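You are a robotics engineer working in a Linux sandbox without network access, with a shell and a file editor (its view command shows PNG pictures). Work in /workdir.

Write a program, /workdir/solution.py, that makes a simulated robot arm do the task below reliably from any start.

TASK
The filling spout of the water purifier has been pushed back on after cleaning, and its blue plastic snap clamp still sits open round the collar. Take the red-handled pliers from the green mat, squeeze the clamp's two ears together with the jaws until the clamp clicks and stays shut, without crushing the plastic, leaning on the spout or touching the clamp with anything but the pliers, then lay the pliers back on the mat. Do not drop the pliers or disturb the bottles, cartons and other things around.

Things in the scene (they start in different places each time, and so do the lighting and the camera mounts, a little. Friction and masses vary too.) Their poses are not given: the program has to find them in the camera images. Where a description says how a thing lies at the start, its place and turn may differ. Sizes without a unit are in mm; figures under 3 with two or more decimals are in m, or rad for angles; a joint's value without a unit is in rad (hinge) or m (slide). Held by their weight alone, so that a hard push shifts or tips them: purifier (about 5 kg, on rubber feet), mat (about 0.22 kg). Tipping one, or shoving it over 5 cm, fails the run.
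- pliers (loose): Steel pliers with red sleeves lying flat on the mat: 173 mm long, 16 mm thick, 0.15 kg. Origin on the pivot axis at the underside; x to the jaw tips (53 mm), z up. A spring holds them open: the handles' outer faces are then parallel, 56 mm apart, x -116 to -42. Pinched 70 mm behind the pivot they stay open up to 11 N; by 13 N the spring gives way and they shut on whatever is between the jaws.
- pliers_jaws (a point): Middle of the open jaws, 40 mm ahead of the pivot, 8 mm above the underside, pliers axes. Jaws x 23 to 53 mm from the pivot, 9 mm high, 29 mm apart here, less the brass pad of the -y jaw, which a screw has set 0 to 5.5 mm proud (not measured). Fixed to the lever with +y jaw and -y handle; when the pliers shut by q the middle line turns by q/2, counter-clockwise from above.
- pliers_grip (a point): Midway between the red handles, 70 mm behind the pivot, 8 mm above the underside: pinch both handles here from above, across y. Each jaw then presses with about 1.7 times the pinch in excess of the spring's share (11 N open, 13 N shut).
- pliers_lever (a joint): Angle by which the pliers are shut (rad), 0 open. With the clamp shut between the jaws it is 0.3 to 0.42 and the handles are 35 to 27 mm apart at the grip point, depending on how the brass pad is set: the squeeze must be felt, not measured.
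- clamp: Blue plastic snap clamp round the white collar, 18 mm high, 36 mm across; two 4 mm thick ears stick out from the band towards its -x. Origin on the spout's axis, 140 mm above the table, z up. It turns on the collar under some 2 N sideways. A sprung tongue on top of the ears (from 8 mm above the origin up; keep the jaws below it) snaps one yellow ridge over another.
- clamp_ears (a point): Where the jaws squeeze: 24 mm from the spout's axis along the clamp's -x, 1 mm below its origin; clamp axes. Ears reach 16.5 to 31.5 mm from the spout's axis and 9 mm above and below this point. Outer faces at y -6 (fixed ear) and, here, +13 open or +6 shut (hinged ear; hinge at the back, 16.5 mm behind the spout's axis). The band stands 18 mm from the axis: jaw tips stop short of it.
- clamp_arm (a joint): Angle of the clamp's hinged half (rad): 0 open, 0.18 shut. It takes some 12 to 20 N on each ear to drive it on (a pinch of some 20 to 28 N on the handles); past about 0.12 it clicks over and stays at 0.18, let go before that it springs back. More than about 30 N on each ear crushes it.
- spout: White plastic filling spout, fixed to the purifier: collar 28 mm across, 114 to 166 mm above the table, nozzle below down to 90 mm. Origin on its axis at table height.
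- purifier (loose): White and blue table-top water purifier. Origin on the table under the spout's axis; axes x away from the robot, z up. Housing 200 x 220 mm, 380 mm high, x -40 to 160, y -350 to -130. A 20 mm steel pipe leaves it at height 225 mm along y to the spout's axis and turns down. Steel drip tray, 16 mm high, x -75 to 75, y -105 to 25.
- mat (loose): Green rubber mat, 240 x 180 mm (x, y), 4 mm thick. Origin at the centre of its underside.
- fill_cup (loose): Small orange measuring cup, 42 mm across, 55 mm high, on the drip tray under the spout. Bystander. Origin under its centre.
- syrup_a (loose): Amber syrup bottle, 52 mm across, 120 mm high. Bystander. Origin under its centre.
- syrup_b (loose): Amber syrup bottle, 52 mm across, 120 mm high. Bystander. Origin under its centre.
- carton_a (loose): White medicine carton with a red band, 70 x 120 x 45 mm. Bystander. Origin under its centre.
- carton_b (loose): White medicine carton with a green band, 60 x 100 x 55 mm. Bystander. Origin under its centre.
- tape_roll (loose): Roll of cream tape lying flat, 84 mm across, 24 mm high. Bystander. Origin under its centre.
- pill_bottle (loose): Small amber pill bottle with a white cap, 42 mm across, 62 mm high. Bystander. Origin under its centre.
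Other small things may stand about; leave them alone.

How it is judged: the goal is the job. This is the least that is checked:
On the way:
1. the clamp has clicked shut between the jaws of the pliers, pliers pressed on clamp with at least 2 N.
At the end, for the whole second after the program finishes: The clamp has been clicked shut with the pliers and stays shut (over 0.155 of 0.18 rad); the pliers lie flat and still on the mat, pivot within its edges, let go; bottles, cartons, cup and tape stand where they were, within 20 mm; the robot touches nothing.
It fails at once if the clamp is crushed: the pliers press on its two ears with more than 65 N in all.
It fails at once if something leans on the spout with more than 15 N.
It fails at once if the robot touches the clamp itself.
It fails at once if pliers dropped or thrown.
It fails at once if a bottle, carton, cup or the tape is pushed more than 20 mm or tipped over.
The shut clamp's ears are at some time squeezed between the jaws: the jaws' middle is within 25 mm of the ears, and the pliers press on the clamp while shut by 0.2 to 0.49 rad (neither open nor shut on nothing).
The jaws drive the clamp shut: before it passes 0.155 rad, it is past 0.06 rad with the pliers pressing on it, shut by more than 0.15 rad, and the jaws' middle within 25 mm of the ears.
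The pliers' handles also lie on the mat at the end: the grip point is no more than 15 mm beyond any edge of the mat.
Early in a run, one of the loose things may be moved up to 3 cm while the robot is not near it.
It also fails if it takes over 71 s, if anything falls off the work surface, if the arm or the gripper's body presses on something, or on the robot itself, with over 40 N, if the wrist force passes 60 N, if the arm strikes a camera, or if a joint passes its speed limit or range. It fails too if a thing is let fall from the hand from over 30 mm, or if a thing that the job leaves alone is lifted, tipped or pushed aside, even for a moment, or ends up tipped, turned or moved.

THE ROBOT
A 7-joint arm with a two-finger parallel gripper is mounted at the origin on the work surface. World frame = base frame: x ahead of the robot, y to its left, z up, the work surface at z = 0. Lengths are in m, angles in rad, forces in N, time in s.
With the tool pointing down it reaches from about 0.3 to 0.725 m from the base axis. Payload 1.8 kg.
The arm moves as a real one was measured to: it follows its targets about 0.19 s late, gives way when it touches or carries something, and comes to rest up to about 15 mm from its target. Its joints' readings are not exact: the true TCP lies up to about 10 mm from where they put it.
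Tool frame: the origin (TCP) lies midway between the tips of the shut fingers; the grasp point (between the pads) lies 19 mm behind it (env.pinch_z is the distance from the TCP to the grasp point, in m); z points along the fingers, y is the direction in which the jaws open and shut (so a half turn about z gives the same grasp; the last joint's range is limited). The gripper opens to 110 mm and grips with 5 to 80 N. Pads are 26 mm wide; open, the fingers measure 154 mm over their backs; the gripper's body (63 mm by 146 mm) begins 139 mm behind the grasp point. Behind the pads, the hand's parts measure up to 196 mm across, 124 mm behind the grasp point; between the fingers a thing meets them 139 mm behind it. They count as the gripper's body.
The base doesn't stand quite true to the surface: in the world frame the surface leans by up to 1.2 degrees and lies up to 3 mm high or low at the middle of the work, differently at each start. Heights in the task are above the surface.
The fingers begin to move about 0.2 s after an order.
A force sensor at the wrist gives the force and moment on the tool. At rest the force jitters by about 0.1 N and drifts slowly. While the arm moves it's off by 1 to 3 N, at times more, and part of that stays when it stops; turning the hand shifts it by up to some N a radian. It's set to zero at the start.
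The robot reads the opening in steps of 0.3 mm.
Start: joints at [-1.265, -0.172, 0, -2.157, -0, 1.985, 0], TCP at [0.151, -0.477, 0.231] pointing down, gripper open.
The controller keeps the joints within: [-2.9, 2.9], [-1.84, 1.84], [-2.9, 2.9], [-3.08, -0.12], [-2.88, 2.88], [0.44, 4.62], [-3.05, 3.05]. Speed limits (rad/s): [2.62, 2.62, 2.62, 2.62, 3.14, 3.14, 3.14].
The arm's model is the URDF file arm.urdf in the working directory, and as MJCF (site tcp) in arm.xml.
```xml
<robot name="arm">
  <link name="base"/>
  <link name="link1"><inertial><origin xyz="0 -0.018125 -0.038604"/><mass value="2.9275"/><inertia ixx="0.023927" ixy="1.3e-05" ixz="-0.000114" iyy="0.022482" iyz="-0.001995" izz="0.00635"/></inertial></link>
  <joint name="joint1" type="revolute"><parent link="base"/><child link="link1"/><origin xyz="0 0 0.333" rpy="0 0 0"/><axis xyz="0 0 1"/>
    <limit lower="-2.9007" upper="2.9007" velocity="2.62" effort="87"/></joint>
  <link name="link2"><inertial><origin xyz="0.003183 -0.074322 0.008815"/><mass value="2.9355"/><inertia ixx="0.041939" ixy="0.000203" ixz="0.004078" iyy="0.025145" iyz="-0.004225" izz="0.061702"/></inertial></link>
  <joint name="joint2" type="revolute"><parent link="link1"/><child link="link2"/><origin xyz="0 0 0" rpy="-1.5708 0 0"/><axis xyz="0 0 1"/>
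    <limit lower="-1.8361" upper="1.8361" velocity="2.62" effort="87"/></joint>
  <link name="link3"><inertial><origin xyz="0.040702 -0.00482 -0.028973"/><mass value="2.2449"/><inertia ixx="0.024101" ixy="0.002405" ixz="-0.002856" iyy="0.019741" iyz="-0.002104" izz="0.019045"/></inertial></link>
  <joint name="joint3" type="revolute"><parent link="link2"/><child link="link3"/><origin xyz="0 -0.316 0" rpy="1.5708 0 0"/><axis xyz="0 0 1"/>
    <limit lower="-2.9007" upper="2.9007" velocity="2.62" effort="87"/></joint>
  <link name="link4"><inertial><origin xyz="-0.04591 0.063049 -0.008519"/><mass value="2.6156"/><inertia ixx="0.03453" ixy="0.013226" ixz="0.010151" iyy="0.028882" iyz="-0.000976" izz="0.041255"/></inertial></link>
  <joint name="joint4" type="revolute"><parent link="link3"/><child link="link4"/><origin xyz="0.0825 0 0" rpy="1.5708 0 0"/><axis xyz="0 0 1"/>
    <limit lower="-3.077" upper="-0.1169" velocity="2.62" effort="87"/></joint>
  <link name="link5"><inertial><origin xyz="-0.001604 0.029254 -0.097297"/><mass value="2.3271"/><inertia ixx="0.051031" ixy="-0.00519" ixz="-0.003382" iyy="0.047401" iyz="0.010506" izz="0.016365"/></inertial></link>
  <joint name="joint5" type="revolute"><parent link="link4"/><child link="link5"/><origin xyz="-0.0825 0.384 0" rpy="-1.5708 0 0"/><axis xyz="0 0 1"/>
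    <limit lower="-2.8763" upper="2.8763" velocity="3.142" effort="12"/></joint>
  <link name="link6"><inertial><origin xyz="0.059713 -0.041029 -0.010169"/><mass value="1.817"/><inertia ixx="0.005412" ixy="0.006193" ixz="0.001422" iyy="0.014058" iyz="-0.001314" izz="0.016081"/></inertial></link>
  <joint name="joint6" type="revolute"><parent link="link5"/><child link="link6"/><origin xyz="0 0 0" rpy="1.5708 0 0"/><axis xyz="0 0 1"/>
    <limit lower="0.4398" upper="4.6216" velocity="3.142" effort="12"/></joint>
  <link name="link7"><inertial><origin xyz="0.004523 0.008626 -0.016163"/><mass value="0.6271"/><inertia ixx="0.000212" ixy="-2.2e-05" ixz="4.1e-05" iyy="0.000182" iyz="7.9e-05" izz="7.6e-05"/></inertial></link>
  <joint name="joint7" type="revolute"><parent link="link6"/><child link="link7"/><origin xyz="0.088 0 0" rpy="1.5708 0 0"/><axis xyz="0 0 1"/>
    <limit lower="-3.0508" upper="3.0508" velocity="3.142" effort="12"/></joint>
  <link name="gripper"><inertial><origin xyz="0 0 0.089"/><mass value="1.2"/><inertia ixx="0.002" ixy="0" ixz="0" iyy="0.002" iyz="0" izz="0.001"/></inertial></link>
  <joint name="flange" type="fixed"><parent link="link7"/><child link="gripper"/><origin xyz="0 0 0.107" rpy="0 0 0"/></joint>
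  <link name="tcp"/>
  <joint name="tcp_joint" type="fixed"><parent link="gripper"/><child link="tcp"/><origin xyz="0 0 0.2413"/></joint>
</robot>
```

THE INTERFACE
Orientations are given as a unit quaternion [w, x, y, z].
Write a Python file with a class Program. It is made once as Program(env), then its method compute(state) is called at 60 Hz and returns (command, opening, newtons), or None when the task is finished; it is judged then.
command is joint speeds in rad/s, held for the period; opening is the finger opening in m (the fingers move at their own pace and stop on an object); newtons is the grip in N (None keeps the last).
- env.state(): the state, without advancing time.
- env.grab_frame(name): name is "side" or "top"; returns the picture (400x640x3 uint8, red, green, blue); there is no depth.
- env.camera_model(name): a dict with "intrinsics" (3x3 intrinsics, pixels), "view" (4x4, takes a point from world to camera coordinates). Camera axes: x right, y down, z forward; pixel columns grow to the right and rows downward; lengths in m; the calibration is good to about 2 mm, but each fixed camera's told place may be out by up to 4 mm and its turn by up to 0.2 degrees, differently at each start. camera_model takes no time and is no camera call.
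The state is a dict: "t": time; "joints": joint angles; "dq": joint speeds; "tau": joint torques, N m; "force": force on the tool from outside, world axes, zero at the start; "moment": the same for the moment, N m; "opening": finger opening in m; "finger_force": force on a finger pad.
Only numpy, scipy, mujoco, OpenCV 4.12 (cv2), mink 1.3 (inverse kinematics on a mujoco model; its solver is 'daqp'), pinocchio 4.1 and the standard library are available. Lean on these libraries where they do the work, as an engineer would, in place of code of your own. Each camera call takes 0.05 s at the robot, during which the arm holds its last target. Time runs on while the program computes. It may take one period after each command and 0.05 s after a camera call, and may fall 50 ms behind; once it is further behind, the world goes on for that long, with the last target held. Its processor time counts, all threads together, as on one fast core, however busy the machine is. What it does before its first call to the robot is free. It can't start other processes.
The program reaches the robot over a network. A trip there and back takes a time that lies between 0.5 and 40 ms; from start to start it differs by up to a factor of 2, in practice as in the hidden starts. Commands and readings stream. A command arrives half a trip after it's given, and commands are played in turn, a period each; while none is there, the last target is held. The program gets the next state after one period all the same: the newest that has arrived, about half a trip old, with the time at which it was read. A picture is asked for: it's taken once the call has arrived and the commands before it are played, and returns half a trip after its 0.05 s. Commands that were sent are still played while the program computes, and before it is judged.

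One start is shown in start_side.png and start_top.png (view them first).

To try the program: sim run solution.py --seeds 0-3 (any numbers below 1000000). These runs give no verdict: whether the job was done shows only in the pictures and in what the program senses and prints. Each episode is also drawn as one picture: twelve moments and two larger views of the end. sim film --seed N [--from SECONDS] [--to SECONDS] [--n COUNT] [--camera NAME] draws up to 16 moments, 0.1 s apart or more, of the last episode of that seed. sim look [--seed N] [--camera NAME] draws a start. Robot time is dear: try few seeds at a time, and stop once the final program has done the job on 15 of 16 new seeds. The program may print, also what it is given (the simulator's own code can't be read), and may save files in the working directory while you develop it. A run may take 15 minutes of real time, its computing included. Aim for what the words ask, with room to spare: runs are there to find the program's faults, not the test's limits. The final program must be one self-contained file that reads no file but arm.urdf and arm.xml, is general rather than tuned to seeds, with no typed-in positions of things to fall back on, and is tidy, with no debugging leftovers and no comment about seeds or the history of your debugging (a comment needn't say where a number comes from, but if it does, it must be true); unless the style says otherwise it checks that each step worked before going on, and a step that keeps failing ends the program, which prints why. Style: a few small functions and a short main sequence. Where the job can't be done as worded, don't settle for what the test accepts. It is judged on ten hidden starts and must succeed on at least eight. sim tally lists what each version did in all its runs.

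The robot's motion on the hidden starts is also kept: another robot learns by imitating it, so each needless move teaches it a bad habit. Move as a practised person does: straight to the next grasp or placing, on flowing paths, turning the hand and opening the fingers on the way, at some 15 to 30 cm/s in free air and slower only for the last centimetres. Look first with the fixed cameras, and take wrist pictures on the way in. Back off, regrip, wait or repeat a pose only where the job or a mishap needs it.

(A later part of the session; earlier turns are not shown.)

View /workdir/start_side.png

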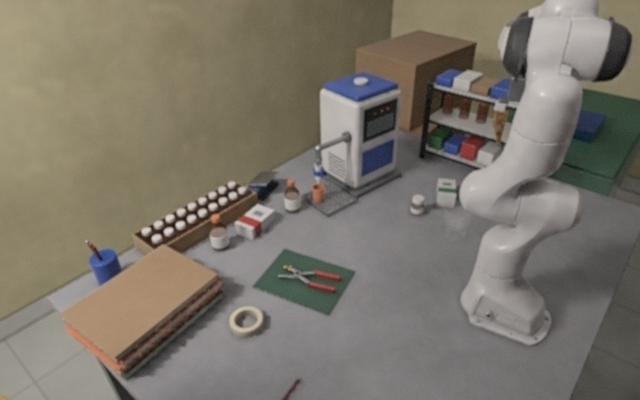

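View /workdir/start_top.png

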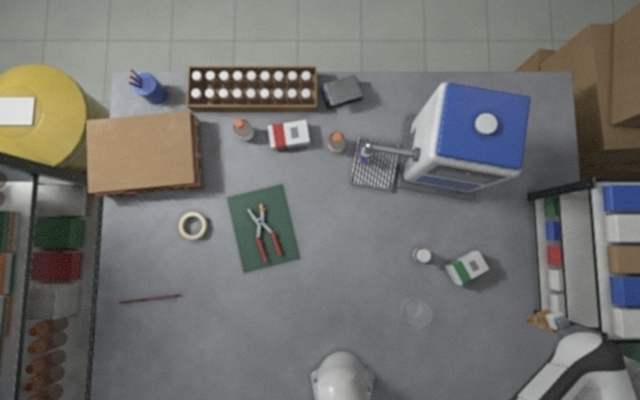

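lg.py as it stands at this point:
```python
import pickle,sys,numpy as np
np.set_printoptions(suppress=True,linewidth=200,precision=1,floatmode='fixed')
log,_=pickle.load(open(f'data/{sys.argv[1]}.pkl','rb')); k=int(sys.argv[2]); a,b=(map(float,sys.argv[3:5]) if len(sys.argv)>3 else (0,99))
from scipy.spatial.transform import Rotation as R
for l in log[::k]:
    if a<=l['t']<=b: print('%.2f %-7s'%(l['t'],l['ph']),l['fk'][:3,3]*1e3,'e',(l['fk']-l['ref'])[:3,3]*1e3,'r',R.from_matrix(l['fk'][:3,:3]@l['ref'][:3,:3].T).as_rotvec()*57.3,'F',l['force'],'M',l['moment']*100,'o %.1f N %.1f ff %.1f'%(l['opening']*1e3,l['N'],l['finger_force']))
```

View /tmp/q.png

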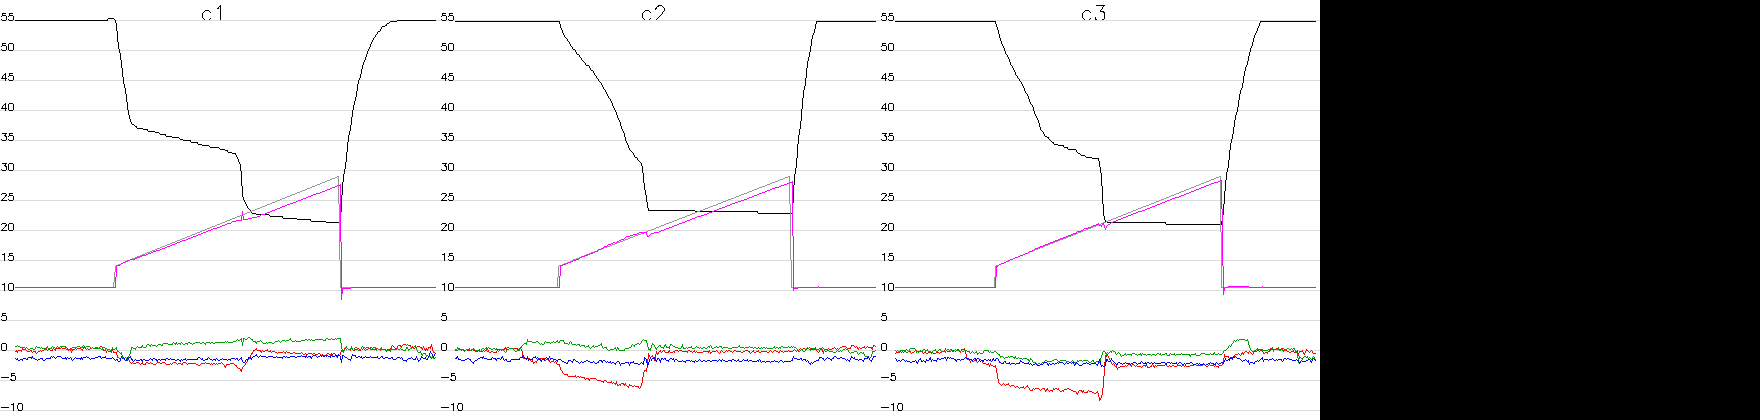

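```bash
cd /workdir; for i in 1 2 3; do python lg.py b$i 12 | grep squeeze | sed 's/.*\] o/o/' | tr '\n' ';'; echo; done; python lg.py c1 8 8.6 13.6 | cut -c1-170; sim film --seed 3 --from 9.6 --to 13.2 --n 6 --camera top;  ls -t pics | head -3
```

```text
o 55.2 N 10.1 ff 9.8;o 54.9 N 11.7 ff 11.4;o 49.8 N 13.3 ff 13.0;o 40.2 N 14.9 ff 14.5;o 28.1 N 16.5 ff 15.9;o 22.0 N 18.1 ff 17.3;o 22.0 N 19.8 ff 18.8;o 21.7 N 21.4 ff 20.3;o 21.7 N 23.0 ff 21.9;o 21.7 N 24.6 ff 23.4;o 21.4 N 25.0 ff 23.9;o 21.4 N 25.0 ff 23.9;
o 54.7 N 9.0 ff 10.5;o 54.7 N 10.6 ff 10.3;o 54.7 N 12.2 ff 11.9;o 52.0 N 13.8 ff 13.6;o 46.6 N 15.5 ff 15.2;o 39.1 N 17.1 ff 16.7;o 27.3 N 18.7 ff 18.0;o 24.9 N 20.3 ff 19.4;o 24.7 N 21.9 ff 21.0;o 24.7 N 23.5 ff 22.5;o 24.4 N 25.0 ff 24.1;o 24.4 N 25.0 ff 24.2;o 24.4 N 25.0 ff 24.2;
o 54.9 N 10.1 ff 9.9;o 54.7 N 11.7 ff 11.5;o 50.7 N 13.3 ff 13.1;o 43.1 N 14.9 ff 14.7;o 32.7 N 16.5 ff 16.2;o 22.8 N 18.1 ff 17.5;o 22.5 N 19.8 ff 19.0;o 22.5 N 21.4 ff 20.6;o 22.2 N 23.0 ff 22.1;o 22.2 N 24.6 ff 23.7;o 22.2 N 25.0 ff 24.2;o 22.2 N 25.0 ff 24.2;
8.65 shut.glid [ 496.5 -129.0  118.7] e [-6.9  3.3 -2.4] r [0.0 0.2 0.1] F [-0.2  0.6 -1.5] M [29.5 56.8  0.0] o 54.9 N 10.5 ff 10.3
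8.78 shut.glid [ 499.9 -131.1  119.6] e [-9.6  4.0 -1.8] r [0.0 0.2 0.1] F [-0.0  0.5 -1.6] M [26.4 60.7 -0.1] o 54.9 N 10.5 ff 10.3
8.92 shut.glid [ 504.5 -133.5  120.7] e [-11.1   4.2  -0.8] r [-0.0  0.1  0.1] F [-0.6  0.6 -1.6] M [27.8 59.6 -0.1] o 54.9 N 10.5 ff 10.3
9.05 shut.glid [ 510.2 -136.0  121.4] e [-11.4   4.4  -0.1] r [-0.0  0.1  0.1] F [ 0.3  0.4 -1.5] M [27.6 58.9  1.4] o 54.9 N 10.5 ff 10.3
9.18 shut.glid [ 516.4 -138.8  121.7] e [-10.3   3.9   0.1] r [-0.0  0.1  0.1] F [ 0.3  0.5 -1.2] M [28.2 56.9 -0.3] o 54.9 N 10.5 ff 10.3
9.32 shut.glid [ 522.3 -141.5  121.3] e [-8.6  2.9 -0.2] r [-0.0  0.1  0.1] F [ 0.1  0.5 -1.6] M [27.1 54.3 -0.6] o 54.9 N 10.5 ff 10.3
9.45 shut.glid [ 527.5 -143.6  120.8] e [-6.5  2.2 -0.7] r [-0.0  0.2  0.0] F [ 0.0  0.4 -1.4] M [28.0 56.3  0.5] o 54.9 N 10.5 ff 10.3
9.58 shut.glid [ 531.8 -145.0  120.5] e [-4.3  1.8 -1.1] r [0.0 0.2 0.0] F [ 0.0  0.7 -1.2] M [28.1 55.1  0.4] o 54.9 N 10.5 ff 10.3
9.72 shut.glid [ 534.8 -146.2  120.4] e [-2.3  0.9 -1.2] r [ 0.0  0.2 -0.0] F [ 0.4  0.3 -1.3] M [26.7 55.8  0.8] o 54.9 N 10.5 ff 10.3
9.85 shut.wait [ 536.4 -146.8  120.8] e [-0.8  0.4 -0.7] r [-0.0  0.1 -0.0] F [-0.4  0.3 -1.4] M [25.7 63.8 -4.3] o 54.9 N 10.5 ff 10.4
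9.98 shut.sque [ 537.0 -147.1  121.3] e [-0.1  0.0 -0.2] r [-0.0 -0.0 -0.0] F [-0.4  0.4 -1.6] M [21.9 79.1 -9.4] o 54.1 N 14.1 ff 13.7
10.12 shut.sque [ 536.7 -148.5  121.4] e [-0.5 -1.3 -0.2] r [-0.0 -0.0 -0.2] F [-1.7 -1.4 -1.8] M [-18.4 115.9 -39.3] o 42.1 N 14.8 ff 14.8
10.25 shut.sque [ 536.5 -148.5  121.2] e [-0.6 -1.3 -0.4] r [-0.0 -0.0 -0.2] F [-2.1  0.4 -1.7] M [ 32.1 132.5 -15.4] o 37.3 N 15.4 ff 15.3
10.38 shut.sque [ 536.4 -148.5  121.1] e [-0.7 -1.3 -0.5] r [-0.0 -0.0 -0.2] F [-2.1  0.6 -1.7] M [ 39.5 138.4 -11.9] o 36.7 N 16.1 ff 15.9
10.52 shut.sque [ 536.3 -148.5  121.1] e [-0.8 -1.3 -0.5] r [-0.0  0.0 -0.2] F [-2.2  0.7 -1.5] M [ 42.4 139.2  -6.3] o 36.2 N 16.8 ff 16.5
10.65 shut.sque [ 536.3 -148.4  121.0] e [-0.8 -1.2 -0.6] r [-0.0  0.0 -0.2] F [-2.3  1.0 -1.4] M [ 49.6 139.4  -3.4] o 35.6 N 17.4 ff 17.1
10.78 shut.sque [ 536.2 -148.3  120.9] e [-0.9 -1.1 -0.7] r [-0.0  0.0 -0.2] F [-2.2  1.3 -1.8] M [ 50.8 137.8  -4.6] o 35.4 N 18.1 ff 17.8
10.92 shut.sque [ 536.2 -148.2  120.8] e [-0.9 -1.0 -0.8] r [-0.0  0.0 -0.2] F [-2.2  1.1 -1.8] M [ 51.0 137.7  -3.5] o 34.8 N 18.8 ff 18.4
11.05 shut.sque [ 536.2 -148.1  120.8] e [-0.9 -0.9 -0.8] r [-0.0  0.0 -0.2] F [-2.3  1.3 -1.5] M [ 55.6 140.0  -4.2] o 34.6 N 19.4 ff 19.0
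11.18 shut.sque [ 536.2 -148.0  120.7] e [-1.0 -0.8 -0.8] r [-0.0  0.0 -0.1] F [-2.3  1.2 -1.6] M [ 56.0 141.5  -1.5] o 34.0 N 20.1 ff 19.7
11.32 shut.sque [ 536.1 -147.9  120.7] e [-1.0 -0.7 -0.9] r [-0.0  0.0 -0.1] F [-2.3  1.3 -1.4] M [ 56.0 140.3  -2.7] o 33.8 N 20.8 ff 20.3
11.45 shut.sque [ 536.1 -147.8  120.6] e [-1.0 -0.6 -0.9] r [-0.0  0.1 -0.1] F [-2.4  1.3 -1.6] M [ 63.3 147.3   0.7] o 33.2 N 21.4 ff 21.0
11.58 shut.sque [ 536.0 -147.6  120.5] e [-1.2 -0.4 -1.1] r [-0.0  0.1 -0.1] F [-2.6  1.5 -1.4] M [ 68.7 157.2   3.0] o 32.4 N 22.1 ff 21.6
11.72 shut.sque [ 535.3 -147.0  119.7] e [-1.8  0.2 -1.8] r [-0.0  0.2 -0.1] F [-2.1  1.8 -1.6] M [ 86.7 126.6  23.1] o 24.1 N 22.8 ff 21.8
11.85 shut.sque [ 535.7 -145.6  119.8] e [-1.4  1.6 -1.8] r [-0.0  0.2  0.1] F [ 0.2  1.2 -0.8] M [54.0 47.8 22.5] o 22.5 N 23.4 ff 22.2
11.98 shut.sque [ 535.7 -145.4  119.8] e [-1.4  1.8 -1.8] r [-0.0  0.2  0.1] F [-0.0  1.3 -1.3] M [61.0 63.2 22.5] o 22.5 N 24.1 ff 22.8
12.12 shut.sque [ 535.7 -145.4  119.7] e [-1.4  1.8 -1.8] r [-0.0  0.2  0.1] F [-0.3  1.4 -1.1] M [64.3 67.1 21.9] o 22.2 N 24.8 ff 23.5
12.25 shut.sque [ 535.8 -145.4  119.8] e [-1.4  1.8 -1.8] r [-0.0  0.2  0.1] F [-0.3  1.6 -1.2] M [68.0 70.7 23.5] o 22.0 N 25.4 ff 24.1
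12.38 shut.sque [ 535.8 -145.4  119.8] e [-1.4  1.8 -1.8] r [-0.0  0.2  0.1] F [-0.5  1.5 -1.3] M [69.6 76.0 24.0] o 22.0 N 26.1 ff 24.7
12.52 shut.sque [ 535.8 -145.3  119.7] e [-1.4  1.9 -1.8] r [-0.0  0.2  0.1] F [-0.7  1.8 -1.0] M [70.2 76.6 24.4] o 21.7 N 26.8 ff 25.4
12.65 shut.sque [ 535.8 -145.2  119.8] e [-1.3  2.0 -1.8] r [-0.0  0.2  0.1] F [-0.7  1.8 -1.0] M [72.7 80.9 25.4] o 21.4 N 27.4 ff 26.0
12.78 shut.sque [ 535.8 -145.2  119.7] e [-1.3  2.0 -1.8] r [-0.0  0.2  0.1] F [-0.8  1.9 -1.0] M [73.4 79.6 24.8] o 21.2 N 28.1 ff 26.6
12.92 shut.sque [ 535.8 -145.1  119.7] e [-1.3  2.0 -1.8] r [-0.0  0.2  0.1] F [-1.0  1.8 -0.9] M [75.2 84.0 25.6] o 21.2 N 28.8 ff 27.3
13.05 shut.sque.wait [ 536.0 -145.2  119.9] e [-1.2  2.0 -1.7] r [-0.1  0.2  0.1] F [ 0.1  0.6 -1.3] M [36.7 53.9  1.0] o 32.2 N 10.5 ff 10.3
13.18 shut.sque.wait [ 536.0 -145.2  119.9] e [-1.1  2.0 -1.7] r [-0.1  0.2  0.1] F [ 0.1  0.5 -1.3] M [29.9 61.4 -0.2] o 42.6 N 10.5 ff 10.4
13.32 shut.sque.wait [ 536.0 -145.2  119.9] e [-1.1  2.0 -1.7] r [-0.1  0.2  0.1] F [ 0.0  0.3 -1.2] M [26.4 57.9  0.4] o 49.0 N 10.5 ff 10.4
13.45 lay_.glid [ 536.0 -145.2  119.9] e [ 0.2 -0.1  0.0] r [ 0.0 -0.0 -0.0] F [ 0.2 -0.0 -1.3] M [27.1 57.2  0.7] o 52.5 N 10.5 ff 10.4
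13.58 lay_.glid [ 536.1 -144.9  120.0] e [ 3.6 -1.3  0.1] r [ 0.0 -0.0  0.0] F [-0.2 -0.1 -1.3] M [24.5 56.0 -0.1] o 54.1 N 10.5 ff 10.4
picture: /workdir/pics/part_0_3.png
part_0_3.png
film_32_3.png
film_32_2.png
```

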